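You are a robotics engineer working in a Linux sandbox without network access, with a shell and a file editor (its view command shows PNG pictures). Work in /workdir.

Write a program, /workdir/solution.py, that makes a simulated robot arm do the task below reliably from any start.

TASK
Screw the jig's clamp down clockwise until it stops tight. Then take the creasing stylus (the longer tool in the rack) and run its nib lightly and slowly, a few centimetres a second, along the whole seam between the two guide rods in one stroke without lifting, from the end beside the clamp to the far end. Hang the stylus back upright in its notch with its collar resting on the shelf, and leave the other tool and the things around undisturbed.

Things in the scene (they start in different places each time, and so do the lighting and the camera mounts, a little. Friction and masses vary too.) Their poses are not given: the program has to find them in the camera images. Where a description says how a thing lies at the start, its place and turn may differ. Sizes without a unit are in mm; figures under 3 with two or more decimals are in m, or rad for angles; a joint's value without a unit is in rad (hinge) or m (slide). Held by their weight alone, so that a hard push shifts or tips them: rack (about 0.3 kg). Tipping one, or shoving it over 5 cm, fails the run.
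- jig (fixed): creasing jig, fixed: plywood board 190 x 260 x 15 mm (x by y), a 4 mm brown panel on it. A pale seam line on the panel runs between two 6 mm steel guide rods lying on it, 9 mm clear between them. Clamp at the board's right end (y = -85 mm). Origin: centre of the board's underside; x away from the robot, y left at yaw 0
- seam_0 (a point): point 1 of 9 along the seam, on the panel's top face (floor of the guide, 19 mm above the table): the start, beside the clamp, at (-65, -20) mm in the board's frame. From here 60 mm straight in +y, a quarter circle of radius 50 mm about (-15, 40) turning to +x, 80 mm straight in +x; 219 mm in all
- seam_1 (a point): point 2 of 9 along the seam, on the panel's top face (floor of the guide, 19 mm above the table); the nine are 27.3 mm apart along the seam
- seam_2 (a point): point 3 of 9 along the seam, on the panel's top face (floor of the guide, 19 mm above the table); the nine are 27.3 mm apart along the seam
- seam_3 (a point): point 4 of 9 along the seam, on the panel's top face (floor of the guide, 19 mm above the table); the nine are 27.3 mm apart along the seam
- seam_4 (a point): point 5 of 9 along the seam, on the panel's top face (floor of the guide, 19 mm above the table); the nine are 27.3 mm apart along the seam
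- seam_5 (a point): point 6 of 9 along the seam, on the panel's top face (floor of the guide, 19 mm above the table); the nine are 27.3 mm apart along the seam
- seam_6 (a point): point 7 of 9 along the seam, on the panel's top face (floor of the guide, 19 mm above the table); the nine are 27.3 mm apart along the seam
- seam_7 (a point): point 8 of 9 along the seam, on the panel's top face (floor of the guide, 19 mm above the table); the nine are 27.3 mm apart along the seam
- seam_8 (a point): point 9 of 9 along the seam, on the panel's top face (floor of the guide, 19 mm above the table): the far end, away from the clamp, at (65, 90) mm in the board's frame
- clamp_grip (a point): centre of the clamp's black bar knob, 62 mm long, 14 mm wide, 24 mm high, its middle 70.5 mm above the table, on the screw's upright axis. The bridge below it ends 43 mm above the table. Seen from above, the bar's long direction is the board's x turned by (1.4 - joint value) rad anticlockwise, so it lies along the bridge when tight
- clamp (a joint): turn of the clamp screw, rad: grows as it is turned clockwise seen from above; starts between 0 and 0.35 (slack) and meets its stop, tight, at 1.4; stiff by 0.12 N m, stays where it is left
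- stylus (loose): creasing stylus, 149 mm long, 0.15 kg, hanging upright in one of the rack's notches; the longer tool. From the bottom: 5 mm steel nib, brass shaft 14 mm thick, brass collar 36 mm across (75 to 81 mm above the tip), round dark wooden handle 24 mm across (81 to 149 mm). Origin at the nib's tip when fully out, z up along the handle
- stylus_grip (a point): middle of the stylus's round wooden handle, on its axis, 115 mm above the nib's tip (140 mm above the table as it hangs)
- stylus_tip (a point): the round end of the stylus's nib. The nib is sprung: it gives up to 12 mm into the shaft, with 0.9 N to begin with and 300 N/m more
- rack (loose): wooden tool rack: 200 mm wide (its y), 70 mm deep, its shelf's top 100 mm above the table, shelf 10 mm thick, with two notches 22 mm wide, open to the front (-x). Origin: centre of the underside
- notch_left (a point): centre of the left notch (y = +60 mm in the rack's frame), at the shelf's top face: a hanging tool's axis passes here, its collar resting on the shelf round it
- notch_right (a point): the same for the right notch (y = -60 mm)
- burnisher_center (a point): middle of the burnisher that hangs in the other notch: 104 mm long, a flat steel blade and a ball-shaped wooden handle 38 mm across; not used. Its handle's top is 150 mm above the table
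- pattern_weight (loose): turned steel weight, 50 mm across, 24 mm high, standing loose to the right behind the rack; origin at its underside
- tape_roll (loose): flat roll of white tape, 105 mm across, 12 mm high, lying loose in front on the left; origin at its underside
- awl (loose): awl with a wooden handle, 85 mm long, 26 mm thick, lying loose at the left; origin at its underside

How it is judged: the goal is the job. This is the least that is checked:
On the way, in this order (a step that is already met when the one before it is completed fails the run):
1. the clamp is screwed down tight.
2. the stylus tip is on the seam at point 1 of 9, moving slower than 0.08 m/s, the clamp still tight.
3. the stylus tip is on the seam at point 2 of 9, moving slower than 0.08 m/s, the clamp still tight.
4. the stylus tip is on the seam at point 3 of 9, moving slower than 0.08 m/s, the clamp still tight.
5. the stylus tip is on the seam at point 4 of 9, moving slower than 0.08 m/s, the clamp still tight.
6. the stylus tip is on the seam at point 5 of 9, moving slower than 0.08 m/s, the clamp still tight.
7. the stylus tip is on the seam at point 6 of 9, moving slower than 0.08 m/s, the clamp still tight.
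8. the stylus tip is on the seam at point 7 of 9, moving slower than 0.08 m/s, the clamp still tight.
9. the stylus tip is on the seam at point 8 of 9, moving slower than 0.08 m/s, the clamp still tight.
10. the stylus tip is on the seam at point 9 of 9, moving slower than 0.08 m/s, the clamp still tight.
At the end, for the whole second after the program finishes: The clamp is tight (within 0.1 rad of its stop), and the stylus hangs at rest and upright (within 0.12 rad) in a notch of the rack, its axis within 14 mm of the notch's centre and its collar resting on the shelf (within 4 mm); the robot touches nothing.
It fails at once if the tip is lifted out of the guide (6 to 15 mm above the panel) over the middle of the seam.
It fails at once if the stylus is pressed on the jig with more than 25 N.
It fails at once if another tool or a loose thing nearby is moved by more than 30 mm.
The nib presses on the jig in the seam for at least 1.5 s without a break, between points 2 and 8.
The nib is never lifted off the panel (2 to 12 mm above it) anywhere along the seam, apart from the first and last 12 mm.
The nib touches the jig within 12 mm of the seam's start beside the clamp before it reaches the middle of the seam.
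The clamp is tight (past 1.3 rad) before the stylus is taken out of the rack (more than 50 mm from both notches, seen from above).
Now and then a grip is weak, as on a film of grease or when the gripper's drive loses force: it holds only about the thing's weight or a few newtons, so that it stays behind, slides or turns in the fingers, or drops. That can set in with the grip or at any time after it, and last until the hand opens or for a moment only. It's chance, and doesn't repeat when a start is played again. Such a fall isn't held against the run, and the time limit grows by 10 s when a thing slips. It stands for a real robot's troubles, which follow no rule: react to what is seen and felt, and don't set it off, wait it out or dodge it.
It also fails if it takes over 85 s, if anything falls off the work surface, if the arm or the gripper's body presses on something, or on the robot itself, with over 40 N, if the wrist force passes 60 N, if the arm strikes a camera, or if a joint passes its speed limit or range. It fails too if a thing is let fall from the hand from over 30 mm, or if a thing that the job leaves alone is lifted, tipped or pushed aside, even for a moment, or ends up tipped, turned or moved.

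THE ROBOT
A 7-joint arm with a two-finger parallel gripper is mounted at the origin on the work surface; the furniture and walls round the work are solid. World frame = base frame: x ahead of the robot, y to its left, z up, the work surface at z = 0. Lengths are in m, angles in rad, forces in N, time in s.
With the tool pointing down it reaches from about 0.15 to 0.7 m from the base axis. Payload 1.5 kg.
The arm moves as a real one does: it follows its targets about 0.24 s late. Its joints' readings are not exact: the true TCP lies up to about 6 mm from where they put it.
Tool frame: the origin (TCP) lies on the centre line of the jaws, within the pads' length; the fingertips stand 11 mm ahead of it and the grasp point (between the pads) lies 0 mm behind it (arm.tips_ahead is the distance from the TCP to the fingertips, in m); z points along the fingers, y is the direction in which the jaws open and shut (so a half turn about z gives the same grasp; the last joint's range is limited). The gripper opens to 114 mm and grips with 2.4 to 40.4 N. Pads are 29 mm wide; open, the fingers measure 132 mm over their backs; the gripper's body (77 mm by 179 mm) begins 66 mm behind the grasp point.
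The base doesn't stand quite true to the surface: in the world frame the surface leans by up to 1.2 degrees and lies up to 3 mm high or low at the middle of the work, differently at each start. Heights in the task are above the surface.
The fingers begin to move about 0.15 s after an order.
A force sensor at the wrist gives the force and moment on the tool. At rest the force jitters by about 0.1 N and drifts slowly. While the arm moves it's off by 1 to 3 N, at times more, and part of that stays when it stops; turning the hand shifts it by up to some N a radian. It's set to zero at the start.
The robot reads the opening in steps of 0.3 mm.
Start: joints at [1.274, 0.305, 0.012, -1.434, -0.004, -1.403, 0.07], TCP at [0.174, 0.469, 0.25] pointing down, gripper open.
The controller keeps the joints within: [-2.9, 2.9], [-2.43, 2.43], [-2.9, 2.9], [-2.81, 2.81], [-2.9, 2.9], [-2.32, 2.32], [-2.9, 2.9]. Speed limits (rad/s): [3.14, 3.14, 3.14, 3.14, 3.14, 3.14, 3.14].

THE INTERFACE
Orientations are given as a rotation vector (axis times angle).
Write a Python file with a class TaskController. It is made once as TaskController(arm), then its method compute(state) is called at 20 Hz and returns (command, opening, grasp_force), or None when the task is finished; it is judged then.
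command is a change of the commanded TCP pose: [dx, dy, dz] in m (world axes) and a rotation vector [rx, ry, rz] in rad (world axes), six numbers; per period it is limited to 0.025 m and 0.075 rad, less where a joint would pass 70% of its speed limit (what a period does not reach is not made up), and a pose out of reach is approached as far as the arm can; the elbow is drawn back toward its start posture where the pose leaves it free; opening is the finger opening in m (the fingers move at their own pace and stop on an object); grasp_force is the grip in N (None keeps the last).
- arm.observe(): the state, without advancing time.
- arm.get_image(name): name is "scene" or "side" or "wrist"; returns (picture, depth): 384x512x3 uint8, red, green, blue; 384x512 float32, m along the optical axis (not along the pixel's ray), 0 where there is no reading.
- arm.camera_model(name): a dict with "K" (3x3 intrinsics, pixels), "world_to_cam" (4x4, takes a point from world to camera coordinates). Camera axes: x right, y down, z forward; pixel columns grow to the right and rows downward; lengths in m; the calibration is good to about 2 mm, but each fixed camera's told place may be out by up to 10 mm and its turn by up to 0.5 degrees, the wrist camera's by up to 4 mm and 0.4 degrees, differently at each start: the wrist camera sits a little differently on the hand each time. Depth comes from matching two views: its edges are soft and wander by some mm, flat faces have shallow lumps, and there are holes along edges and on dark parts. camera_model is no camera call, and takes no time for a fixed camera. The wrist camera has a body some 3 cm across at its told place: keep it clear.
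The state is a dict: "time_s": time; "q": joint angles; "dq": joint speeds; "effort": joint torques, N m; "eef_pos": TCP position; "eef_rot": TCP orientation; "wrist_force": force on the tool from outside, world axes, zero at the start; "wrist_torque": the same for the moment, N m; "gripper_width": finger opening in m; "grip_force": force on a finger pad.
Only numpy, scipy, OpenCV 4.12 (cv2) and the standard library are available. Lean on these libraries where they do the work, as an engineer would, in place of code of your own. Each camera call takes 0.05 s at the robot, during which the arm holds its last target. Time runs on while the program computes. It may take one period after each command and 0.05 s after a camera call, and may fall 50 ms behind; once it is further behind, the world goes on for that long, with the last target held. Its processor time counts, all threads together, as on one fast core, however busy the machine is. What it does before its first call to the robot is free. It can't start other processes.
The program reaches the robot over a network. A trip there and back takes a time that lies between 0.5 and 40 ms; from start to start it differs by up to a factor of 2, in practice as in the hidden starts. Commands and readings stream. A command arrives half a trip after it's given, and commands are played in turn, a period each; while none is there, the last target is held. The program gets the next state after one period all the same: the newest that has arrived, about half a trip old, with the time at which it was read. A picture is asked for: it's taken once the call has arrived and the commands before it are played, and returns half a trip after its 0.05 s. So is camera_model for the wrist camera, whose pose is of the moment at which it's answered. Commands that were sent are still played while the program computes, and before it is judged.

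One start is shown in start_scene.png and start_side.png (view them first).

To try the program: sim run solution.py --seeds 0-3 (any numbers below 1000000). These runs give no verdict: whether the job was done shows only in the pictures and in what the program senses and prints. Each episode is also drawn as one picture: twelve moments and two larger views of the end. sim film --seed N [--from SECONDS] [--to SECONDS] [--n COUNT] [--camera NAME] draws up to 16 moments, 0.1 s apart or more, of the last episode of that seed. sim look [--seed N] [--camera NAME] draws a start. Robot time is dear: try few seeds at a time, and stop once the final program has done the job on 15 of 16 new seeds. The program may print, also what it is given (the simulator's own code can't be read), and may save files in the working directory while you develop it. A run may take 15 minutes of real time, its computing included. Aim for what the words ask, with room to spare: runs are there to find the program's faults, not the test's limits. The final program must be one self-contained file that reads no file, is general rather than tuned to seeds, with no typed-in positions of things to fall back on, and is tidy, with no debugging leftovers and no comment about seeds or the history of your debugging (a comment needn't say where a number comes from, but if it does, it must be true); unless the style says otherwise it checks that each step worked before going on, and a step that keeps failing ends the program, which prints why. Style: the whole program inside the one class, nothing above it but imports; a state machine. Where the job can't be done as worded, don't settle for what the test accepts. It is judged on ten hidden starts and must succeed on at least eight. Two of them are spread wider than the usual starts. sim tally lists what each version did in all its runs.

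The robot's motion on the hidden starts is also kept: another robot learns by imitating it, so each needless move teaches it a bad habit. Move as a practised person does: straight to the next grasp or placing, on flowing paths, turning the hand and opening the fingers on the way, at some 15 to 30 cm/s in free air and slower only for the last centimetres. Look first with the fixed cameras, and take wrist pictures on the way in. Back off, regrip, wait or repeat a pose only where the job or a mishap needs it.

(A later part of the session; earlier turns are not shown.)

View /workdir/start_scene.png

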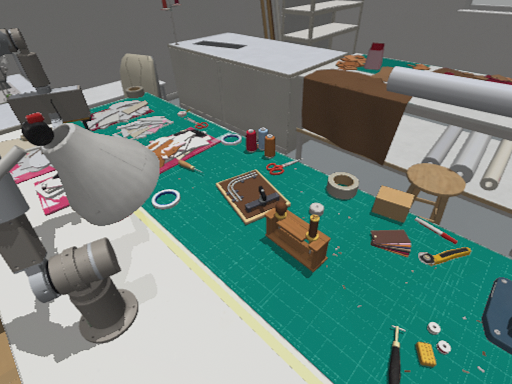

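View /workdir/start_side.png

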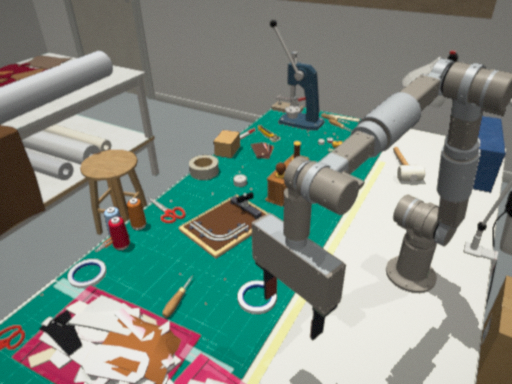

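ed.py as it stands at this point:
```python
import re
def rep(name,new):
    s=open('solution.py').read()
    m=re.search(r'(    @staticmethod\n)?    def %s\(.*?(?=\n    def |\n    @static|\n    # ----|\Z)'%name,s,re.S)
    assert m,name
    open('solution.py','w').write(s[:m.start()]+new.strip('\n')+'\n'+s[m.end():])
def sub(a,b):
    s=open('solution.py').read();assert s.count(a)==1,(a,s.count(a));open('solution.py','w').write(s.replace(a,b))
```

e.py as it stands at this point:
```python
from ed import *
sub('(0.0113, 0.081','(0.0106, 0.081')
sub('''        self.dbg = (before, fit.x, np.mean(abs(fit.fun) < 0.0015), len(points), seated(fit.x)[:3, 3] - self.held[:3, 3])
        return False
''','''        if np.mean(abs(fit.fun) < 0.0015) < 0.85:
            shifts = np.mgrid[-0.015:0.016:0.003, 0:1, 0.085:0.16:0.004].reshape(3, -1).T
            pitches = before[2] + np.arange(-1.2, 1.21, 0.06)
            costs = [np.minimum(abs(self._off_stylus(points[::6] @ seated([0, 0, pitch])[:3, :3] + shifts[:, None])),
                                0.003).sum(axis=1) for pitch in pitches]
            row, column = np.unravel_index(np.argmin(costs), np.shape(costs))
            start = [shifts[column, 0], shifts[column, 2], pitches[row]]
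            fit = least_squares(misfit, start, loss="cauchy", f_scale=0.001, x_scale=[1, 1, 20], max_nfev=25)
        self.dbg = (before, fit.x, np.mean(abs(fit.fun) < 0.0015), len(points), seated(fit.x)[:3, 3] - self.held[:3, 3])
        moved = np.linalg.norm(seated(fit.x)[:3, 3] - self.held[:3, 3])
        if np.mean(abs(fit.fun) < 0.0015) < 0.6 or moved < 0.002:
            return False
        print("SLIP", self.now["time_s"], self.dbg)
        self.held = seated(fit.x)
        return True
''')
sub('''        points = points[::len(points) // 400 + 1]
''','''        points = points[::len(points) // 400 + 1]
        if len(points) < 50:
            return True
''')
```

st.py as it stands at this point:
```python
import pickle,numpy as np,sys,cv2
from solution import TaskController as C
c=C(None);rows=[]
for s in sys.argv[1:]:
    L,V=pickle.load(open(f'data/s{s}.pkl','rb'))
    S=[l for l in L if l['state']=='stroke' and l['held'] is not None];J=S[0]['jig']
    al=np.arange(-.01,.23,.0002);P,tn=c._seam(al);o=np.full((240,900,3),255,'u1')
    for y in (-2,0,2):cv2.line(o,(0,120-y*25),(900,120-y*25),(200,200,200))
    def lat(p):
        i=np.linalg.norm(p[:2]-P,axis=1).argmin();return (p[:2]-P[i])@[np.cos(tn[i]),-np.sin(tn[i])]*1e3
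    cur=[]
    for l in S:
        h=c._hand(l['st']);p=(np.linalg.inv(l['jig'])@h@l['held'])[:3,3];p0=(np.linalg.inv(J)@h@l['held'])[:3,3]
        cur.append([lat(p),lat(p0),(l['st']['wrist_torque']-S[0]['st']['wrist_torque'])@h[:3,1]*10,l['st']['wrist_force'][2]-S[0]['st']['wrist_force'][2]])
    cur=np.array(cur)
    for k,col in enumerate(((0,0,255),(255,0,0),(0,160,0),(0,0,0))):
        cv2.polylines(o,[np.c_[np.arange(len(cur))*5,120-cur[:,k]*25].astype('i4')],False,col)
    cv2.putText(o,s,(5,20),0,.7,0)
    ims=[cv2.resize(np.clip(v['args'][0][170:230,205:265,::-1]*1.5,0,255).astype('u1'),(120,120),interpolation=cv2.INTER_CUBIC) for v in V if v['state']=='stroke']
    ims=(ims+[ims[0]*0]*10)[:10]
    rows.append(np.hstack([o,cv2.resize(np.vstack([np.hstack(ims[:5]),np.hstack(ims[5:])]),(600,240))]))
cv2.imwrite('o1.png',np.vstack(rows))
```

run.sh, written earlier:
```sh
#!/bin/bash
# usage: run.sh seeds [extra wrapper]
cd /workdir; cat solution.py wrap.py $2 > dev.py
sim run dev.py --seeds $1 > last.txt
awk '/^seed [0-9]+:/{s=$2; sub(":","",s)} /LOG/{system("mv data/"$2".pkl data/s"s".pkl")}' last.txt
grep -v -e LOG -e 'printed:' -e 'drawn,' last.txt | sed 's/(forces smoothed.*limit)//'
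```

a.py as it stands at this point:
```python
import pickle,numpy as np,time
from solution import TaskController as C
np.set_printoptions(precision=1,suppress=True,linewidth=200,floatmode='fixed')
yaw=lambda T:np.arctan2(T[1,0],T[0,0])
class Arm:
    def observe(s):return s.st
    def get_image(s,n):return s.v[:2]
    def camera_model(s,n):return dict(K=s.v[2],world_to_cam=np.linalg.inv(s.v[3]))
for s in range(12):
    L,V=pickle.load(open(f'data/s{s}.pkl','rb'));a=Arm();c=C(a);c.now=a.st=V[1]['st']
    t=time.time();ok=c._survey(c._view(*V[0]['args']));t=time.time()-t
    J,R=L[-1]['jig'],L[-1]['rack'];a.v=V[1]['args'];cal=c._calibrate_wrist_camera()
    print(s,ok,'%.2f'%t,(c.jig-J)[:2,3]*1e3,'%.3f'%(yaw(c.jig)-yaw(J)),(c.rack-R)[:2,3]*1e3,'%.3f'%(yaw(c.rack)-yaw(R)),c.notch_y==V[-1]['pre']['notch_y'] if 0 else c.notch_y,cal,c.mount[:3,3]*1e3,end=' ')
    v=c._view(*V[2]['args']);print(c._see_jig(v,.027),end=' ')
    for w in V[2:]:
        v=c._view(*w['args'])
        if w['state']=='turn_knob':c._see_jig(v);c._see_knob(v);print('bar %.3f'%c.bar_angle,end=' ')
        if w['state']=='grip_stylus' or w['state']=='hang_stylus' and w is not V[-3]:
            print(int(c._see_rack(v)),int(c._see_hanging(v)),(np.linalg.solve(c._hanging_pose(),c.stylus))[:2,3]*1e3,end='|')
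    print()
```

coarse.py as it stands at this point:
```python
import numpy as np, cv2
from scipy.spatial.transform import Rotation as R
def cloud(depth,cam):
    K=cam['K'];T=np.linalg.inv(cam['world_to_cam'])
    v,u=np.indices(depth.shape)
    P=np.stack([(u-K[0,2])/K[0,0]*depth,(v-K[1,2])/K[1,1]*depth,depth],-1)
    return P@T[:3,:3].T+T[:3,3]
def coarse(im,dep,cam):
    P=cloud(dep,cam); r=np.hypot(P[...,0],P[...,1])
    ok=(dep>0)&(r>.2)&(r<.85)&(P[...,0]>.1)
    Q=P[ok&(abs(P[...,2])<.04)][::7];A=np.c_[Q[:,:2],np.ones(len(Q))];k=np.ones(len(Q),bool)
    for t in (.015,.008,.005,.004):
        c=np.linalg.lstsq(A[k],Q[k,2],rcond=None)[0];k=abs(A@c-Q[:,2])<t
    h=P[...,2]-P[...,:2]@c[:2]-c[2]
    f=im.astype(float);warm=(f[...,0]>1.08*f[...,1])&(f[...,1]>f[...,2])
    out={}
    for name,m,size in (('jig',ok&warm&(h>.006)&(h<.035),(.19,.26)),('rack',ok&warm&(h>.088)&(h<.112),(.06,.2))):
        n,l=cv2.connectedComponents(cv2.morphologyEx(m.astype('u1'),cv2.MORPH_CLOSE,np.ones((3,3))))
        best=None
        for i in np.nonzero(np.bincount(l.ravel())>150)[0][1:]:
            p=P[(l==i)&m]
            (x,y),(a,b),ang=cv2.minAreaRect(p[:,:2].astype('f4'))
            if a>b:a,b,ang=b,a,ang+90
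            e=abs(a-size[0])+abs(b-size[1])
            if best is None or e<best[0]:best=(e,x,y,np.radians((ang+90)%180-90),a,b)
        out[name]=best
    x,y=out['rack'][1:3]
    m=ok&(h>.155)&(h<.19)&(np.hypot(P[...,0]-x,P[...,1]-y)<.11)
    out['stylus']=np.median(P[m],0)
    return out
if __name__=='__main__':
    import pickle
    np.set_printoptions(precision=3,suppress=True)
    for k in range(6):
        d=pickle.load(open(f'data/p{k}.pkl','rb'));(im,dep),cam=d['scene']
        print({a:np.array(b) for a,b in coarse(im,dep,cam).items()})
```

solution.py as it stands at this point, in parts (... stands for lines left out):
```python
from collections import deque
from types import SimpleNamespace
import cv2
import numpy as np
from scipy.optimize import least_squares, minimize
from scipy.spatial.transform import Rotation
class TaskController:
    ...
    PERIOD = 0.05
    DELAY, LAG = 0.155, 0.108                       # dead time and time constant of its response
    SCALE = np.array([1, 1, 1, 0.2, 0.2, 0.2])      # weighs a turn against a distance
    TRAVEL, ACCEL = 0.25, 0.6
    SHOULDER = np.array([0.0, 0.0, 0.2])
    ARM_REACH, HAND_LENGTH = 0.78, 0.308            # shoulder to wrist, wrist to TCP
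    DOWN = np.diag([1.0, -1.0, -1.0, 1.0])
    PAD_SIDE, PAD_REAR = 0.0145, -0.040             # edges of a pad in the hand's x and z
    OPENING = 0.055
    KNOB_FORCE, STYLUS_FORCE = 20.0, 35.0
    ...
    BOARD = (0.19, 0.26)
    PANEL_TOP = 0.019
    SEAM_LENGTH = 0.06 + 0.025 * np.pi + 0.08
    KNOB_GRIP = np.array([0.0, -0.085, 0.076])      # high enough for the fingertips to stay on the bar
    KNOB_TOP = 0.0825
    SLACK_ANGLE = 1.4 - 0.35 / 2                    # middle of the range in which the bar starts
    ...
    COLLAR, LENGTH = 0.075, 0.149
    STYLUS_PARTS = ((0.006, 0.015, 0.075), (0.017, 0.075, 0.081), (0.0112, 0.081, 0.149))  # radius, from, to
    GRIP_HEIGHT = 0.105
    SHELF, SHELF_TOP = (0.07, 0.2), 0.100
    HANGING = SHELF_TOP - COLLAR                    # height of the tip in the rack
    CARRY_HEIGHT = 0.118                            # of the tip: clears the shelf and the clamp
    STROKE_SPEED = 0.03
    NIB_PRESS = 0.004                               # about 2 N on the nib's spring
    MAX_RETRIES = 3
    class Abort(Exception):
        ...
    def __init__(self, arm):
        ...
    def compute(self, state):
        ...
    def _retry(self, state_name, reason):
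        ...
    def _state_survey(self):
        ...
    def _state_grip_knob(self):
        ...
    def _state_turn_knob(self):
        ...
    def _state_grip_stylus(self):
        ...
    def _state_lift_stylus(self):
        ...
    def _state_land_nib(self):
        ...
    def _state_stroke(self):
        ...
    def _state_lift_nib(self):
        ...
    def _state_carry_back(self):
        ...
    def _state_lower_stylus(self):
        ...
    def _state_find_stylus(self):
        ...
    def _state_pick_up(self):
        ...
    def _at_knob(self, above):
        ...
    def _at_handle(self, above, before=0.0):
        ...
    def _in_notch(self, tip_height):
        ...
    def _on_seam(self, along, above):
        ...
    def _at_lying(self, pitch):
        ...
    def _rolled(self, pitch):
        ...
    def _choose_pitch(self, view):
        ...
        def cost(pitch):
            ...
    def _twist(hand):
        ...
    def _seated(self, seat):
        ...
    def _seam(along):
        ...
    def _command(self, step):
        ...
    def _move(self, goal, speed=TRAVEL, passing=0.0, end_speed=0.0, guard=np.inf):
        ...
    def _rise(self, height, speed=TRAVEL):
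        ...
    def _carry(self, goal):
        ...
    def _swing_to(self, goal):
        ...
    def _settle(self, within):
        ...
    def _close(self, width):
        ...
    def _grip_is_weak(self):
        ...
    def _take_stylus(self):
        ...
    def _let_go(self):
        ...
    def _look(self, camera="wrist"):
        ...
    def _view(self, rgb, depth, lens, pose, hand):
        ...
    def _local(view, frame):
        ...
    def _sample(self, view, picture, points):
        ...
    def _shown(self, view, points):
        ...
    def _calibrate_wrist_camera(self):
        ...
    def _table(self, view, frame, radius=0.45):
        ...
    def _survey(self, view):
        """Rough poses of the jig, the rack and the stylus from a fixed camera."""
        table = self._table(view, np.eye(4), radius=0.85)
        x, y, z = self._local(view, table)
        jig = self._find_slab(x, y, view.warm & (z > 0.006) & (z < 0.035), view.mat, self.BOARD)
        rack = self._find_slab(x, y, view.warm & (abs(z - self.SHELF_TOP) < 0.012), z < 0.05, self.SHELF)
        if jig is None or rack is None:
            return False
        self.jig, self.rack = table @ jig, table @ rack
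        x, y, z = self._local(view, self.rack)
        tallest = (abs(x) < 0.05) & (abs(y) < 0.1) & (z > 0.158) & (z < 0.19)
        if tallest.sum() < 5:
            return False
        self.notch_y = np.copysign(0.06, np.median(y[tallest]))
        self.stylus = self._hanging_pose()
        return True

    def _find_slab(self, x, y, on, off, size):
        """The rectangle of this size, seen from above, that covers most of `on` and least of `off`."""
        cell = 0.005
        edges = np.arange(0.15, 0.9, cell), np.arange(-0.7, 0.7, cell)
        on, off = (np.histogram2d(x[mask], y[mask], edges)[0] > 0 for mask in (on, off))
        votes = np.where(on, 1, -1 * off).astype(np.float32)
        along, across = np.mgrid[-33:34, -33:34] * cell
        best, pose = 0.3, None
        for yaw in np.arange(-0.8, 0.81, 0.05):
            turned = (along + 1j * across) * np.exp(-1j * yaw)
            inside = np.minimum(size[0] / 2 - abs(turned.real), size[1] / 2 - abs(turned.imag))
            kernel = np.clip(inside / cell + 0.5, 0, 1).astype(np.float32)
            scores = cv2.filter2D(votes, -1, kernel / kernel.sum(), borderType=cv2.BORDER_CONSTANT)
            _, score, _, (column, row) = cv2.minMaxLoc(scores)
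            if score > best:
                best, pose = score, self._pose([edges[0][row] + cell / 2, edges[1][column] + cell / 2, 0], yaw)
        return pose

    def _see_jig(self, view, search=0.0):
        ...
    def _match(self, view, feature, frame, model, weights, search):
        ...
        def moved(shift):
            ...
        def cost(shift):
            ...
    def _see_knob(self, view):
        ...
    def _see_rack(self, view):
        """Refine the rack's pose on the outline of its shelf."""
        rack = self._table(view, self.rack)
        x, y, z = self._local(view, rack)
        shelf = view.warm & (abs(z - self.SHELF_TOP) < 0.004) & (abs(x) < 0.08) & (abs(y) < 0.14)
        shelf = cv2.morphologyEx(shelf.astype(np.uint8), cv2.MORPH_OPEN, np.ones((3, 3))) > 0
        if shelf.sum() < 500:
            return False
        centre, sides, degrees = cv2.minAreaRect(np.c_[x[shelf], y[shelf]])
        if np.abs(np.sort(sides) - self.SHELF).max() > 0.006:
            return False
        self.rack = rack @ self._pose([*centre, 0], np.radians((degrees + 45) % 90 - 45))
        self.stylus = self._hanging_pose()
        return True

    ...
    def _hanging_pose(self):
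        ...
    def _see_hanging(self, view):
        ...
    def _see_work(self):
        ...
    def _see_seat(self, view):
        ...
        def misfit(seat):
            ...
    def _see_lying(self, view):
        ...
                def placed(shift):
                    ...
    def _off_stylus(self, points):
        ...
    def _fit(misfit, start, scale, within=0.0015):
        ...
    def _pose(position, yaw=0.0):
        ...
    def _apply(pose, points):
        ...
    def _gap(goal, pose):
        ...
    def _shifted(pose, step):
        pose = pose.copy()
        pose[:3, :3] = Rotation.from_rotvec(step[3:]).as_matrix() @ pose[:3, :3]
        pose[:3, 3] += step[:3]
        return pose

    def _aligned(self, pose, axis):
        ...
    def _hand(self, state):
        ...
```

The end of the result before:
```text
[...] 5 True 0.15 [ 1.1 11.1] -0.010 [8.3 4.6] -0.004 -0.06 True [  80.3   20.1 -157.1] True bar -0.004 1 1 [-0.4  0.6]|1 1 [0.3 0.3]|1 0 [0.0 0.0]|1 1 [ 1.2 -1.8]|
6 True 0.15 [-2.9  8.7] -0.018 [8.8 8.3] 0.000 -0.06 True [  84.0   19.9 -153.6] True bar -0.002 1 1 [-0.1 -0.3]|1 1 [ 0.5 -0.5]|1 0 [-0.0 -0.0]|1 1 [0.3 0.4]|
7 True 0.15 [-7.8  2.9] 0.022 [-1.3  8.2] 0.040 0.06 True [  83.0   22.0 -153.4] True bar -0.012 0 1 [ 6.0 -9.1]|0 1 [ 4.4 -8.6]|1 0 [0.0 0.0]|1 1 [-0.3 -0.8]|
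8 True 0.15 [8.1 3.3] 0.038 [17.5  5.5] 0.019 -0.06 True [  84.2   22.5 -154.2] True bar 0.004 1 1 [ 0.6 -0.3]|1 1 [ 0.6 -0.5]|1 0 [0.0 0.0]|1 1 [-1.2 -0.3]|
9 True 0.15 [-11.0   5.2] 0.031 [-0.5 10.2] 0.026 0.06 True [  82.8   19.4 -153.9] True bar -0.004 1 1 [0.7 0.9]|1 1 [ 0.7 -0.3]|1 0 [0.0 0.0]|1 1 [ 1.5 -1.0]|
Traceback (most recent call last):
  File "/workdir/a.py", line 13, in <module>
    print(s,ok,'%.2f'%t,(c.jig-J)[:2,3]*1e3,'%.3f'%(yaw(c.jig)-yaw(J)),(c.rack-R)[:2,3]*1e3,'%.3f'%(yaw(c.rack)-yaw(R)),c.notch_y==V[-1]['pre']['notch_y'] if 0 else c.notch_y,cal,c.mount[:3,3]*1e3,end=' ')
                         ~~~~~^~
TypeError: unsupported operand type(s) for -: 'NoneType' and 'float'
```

```bash
cd /workdir; cat > a.py <<'E'
import pickle,numpy as np,cv2
from solution import TaskController as C
c=C(None);ims=[]
L,V=pickle.load(open('data/s10.pkl','rb'));v=c._view(*V[0]['args'])
t=c._table(v,np.eye(4),.85);x,y,z=c._local(v,t);print(t)
print(c._find_slab(x,y,v.warm&(z>.006)&(z<.035),v.mat,c.BOARD),c._find_slab(x,y,v.warm&(abs(z-.1)<.012),z<.05,c.SHELF),L[-1]['rack'])
im=V[0]['args'][0][...,::-1].copy();ims.append(im.copy());im[v.warm&(abs(z-.1)<.012)]=(255,0,255);im[v.warm&(z>.006)&(z<.035)]=(255,0,0);ims.append(im)
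for s in (4,7):
    L,V=pickle.load(open(f'data/s{s}.pkl','rb'))
    for w in [w for w in V if w['state']=='grip_stylus']:
        v=c._view(*w['args']);r=c._table(v,w['pre']['rack']);x,y,z=c._local(v,r)
        sh=v.warm&(abs(z-.1)<.004)&(abs(x)<.08)&(abs(y)<.14);sh=cv2.morphologyEx(sh.astype('u1'),cv2.MORPH_OPEN,np.ones((3,3)))>0
        print(cv2.minAreaRect(np.c_[x[sh],y[sh]]));im=w['args'][0][...,::-1].copy();im[sh]=(255,0,255);ims.append(im)
cv2.imwrite('o1.png',np.vstack([np.hstack(ims[:3]),np.hstack(ims[3:])]))
E
python a.py
```

View /workdir/o1.png

```text
[[ 9.99950512e-01  6.37576817e-05  9.94830547e-03  0.00000000e+00]
 [ 6.37576817e-05  9.99917857e-01 -1.28169537e-02  0.00000000e+00]
 [-9.94830547e-03  1.28169537e-02  9.99868370e-01  1.63511315e-02]
 [ 0.00000000e+00  0.00000000e+00  0.00000000e+00  1.00000000e+00]]
[[ 0.98006658  0.19866933  0.          0.5075    ]
 [-0.19866933  0.98006658  0.         -0.0275    ]
 [ 0.          0.          1.          0.        ]
 [ 0.          0.          0.          1.        ]] None [[ 0.99820098 -0.05742011  0.01725492  0.58856659]
 [ 0.05755927  0.99831256 -0.00767926 -0.32050196]
 [-0.01678486  0.00865862  0.99982163 -0.00291854]
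 [ 0.          0.          0.          1.        ]]
((0.0011420156806707382, -0.011220753192901611), (0.19746573269367218, 0.06397166848182678), 89.15775299072266)
((0.0007310435175895691, 0.0007527396082878113), (0.06453152000904083, 0.1985604465007782), 0.01676931418478489)
((0.0009862575680017471, -0.006332896649837494), (0.19748935103416443, 0.0638735219836235), 89.43277740478516)
((-0.00044658780097961426, -0.00018581748008728027), (0.06394617259502411, 0.19794847071170807), 0.911551833152771)
```

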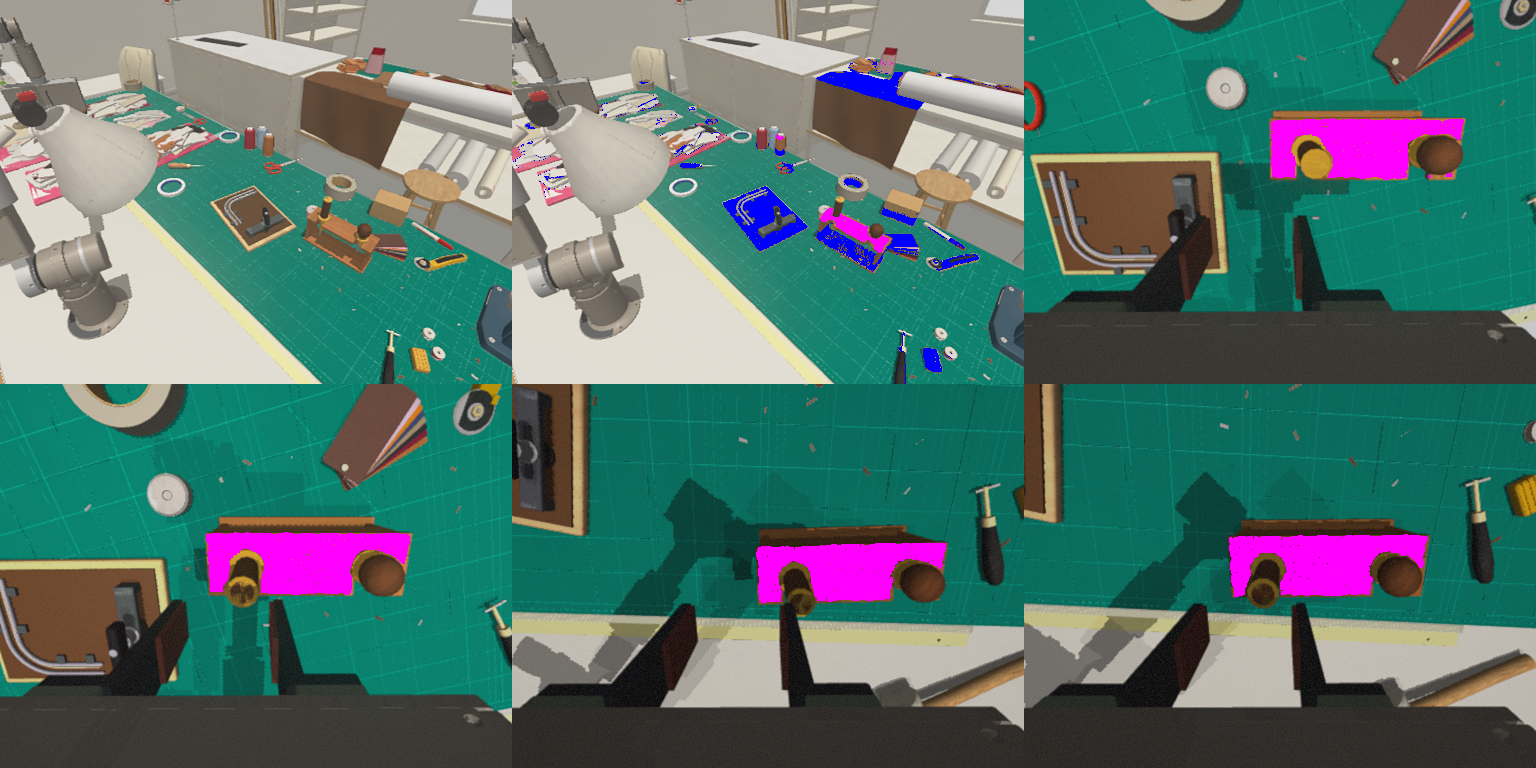

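```bash
cd /workdir; cat > e.py <<'E'
from ed import *
sub("< 0.012), z < 0.05, self.SHELF)","< 0.012), view.mat, self.SHELF)")
sub("        votes = np.where(on, 1,","        on = cv2.morphologyEx(on.astype(np.uint8), cv2.MORPH_CLOSE, np.ones((3, 3)))\n        votes = np.where(on, 1,")
sub("if np.abs(np.sort(sides) - self.SHELF).max() > 0.006:","if np.abs(np.sort(sides) + 0.003 - self.SHELF).max() > 0.007:     # soft edges make it look smaller")
E
python e.py; sed 's/^        return pose$/        self.b=getattr(self,"b",[])+[round(best,2)]; return pose/' solution.py > t.py
cat > a.py <<'E'
import pickle,numpy as np,time
from t import TaskController as C
np.set_printoptions(precision=1,suppress=True,linewidth=200,floatmode='fixed')
yaw=lambda T:np.arctan2(T[1,0],T[0,0])
for s in range(12):
    L,V=pickle.load(open(f'data/s{s}.pkl','rb'));c=C(None)
    t=time.time();ok=c._survey(c._view(*V[0]['args']));t=time.time()-t
    J,R=L[-1]['jig'],L[-1]['rack']
    print(s,ok,c.b[:2],(c.jig-J)[:2,3]*1e3,'%.3f'%(yaw(c.jig)-yaw(J)),(c.rack-R)[:2,3]*1e3,'%.3f'%(yaw(c.rack)-yaw(R)),c.notch_y,end=' ')
    v=c._view(*V[2]['args']);print(c._see_jig(v,.027),end=' ')
    for w in V[2:]:
        v=c._view(*w['args'])
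        if w['state']=='turn_knob':c._see_jig(v);c._see_knob(v);print('bar %.3f'%c.bar_angle,end=' ')
        if w['state']=='grip_stylus' or w['state']=='hang_stylus' and w is not V[-3]:
            print(int(c._see_rack(v)),int(c._see_hanging(v)),(np.linalg.solve(c._hanging_pose(),c.stylus))[:2,3]*1e3,end='|')
    print()
for k in range(6):
    d=pickle.load(open(f'data/p{k}.pkl','rb'));c=C(None);(a,b),m=d['side']
    print(c._survey(c._view(a,b,m['K'],np.linalg.inv(m['world_to_cam']),None)),c.b,None if c.jig is None else c.jig[:2,3]*1e3,c.notch_y)
E
python a.py; ./run.sh 12-15; python sm.py 12 13 14 15; python st.py 12 13 14 15
```

View /workdir/o1.png

```text
seed 12: ran (32.37 s, 0.34 s of it while the program computed)
  peaks : {'wrist_N': 15.81, 'joint_speed': 0.34}
    survey@0.0 grip_knob@0.3 turn_knob@4.9 grip_stylus@7.5 lift_stylus@11.1 land_nib@12.0 stroke@16.3 lift_nib@24.4 carry_back@25.1 lower_stylus@27.6 Done: clamp tight, seam creased, stylus hung back
    done@30.9 
seed 13: ran (36.26 s, 0.33 s of it while the program computed)
  peaks : {'wrist_N': 6.86, 'joint_speed': 0.38}
    survey@0.0 grip_knob@0.3 turn_knob@4.6 grip_stylus@7.1 lift_stylus@10.5 11.1 s: the stylus slips as it is lifted; going to lower_stylus
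    lower_stylus@11.0 grip_stylus@13.3 lift_stylus@15.5 land_nib@16.4 stroke@20.4 lift_nib@28.5 carry_back@29.2 lower_stylus@31.5 Done: clamp tight, seam creased, stylus hung back
    done@34.8 
seed 14: ran (31.95 s, 0.32 s of it while the program computed)
  peaks : {'wrist_N': 4.5, 'joint_speed': 0.34}
    survey@0.0 grip_knob@0.3 turn_knob@4.9 grip_stylus@7.6 lift_stylus@10.9 land_nib@11.8 stroke@15.9 lift_nib@24.1 carry_back@24.8 lower_stylus@27.0 Done: clamp tight, seam creased, stylus hung back
    done@30.5 
seed 15: ran (32.97 s, 0.32 s of it while the program computed)
  peaks : {'wrist_N': 14.14, 'joint_speed': 0.38}
    survey@0.0 grip_knob@0.3 turn_knob@4.9 grip_stylus@7.8 lift_stylus@11.5 land_nib@12.3 stroke@16.7 lift_nib@24.9 carry_back@25.6 lower_stylus@28.2 Done: clamp tight, seam creased, stylus hung back
    done@31.5 
4 run
12 Fz 1.9 2.4 2.9 Ty ptp 0.14 lat 2.0 z [13.7 16.0] vmax 0.039 q7max 2.04 q4 -0.85 Tz 0.59 weak 0 []
13 Fz 1.6 2.2 2.6 Ty ptp 0.30 lat 2.6 z [13.7 15.9] vmax 0.056 q7max 2.03 q4 -1.20 Tz 0.64 weak 28 [(10.66, 15.6), (10.71, 9.7), (10.76, 9.2), (10.81, 9.1)]
14 Fz 1.6 2.2 2.7 Ty ptp 0.22 lat 1.7 z [14.1 15.8] vmax 0.036 q7max 1.81 q4 -0.93 Tz 0.61 weak 0 []
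15 Fz 1.6 2.1 2.6 Ty ptp 0.17 lat 3.6 z [13.5 15.9] vmax 0.054 q7max 2.09 q4 -1.22 Tz 0.54 weak 356 [(11.62, 26.7), (11.67, 24.8), (11.72, 24.6), (11.77, 24.6)]
Traceback (most recent call last):
  File "/workdir/a.py", line 7, in <module>
    t=time.time();ok=c._survey(c._view(*V[0]['args']));t=time.time()-t
                     ~~~~~~~~~^^^^^^^^^^^^^^^^^^^^^^^^
  File "/workdir/t.py", line 568, in _survey
    table = self._table(view, np.eye(4), radius=0.85)
  File "/workdir/t.py", line 560, in _table
    frame = self._aligned(frame, np.array([-plane[0], -plane[1], 1.0]))
  File "/workdir/t.py", line 791, in _aligned
    return self._shifted(pose, np.r_[0, 0, 0, turn])
           ~~~~~~~~~~~~~^^^^^^^^^^^^^^^^^^^^^^^^^^^^
  File "/workdir/t.py", line 786, in _shifted
    self.b=getattr(self,"b",[])+[round(best,2)]; return pose
                   ^^^^
NameError: name 'self' is not defined
```

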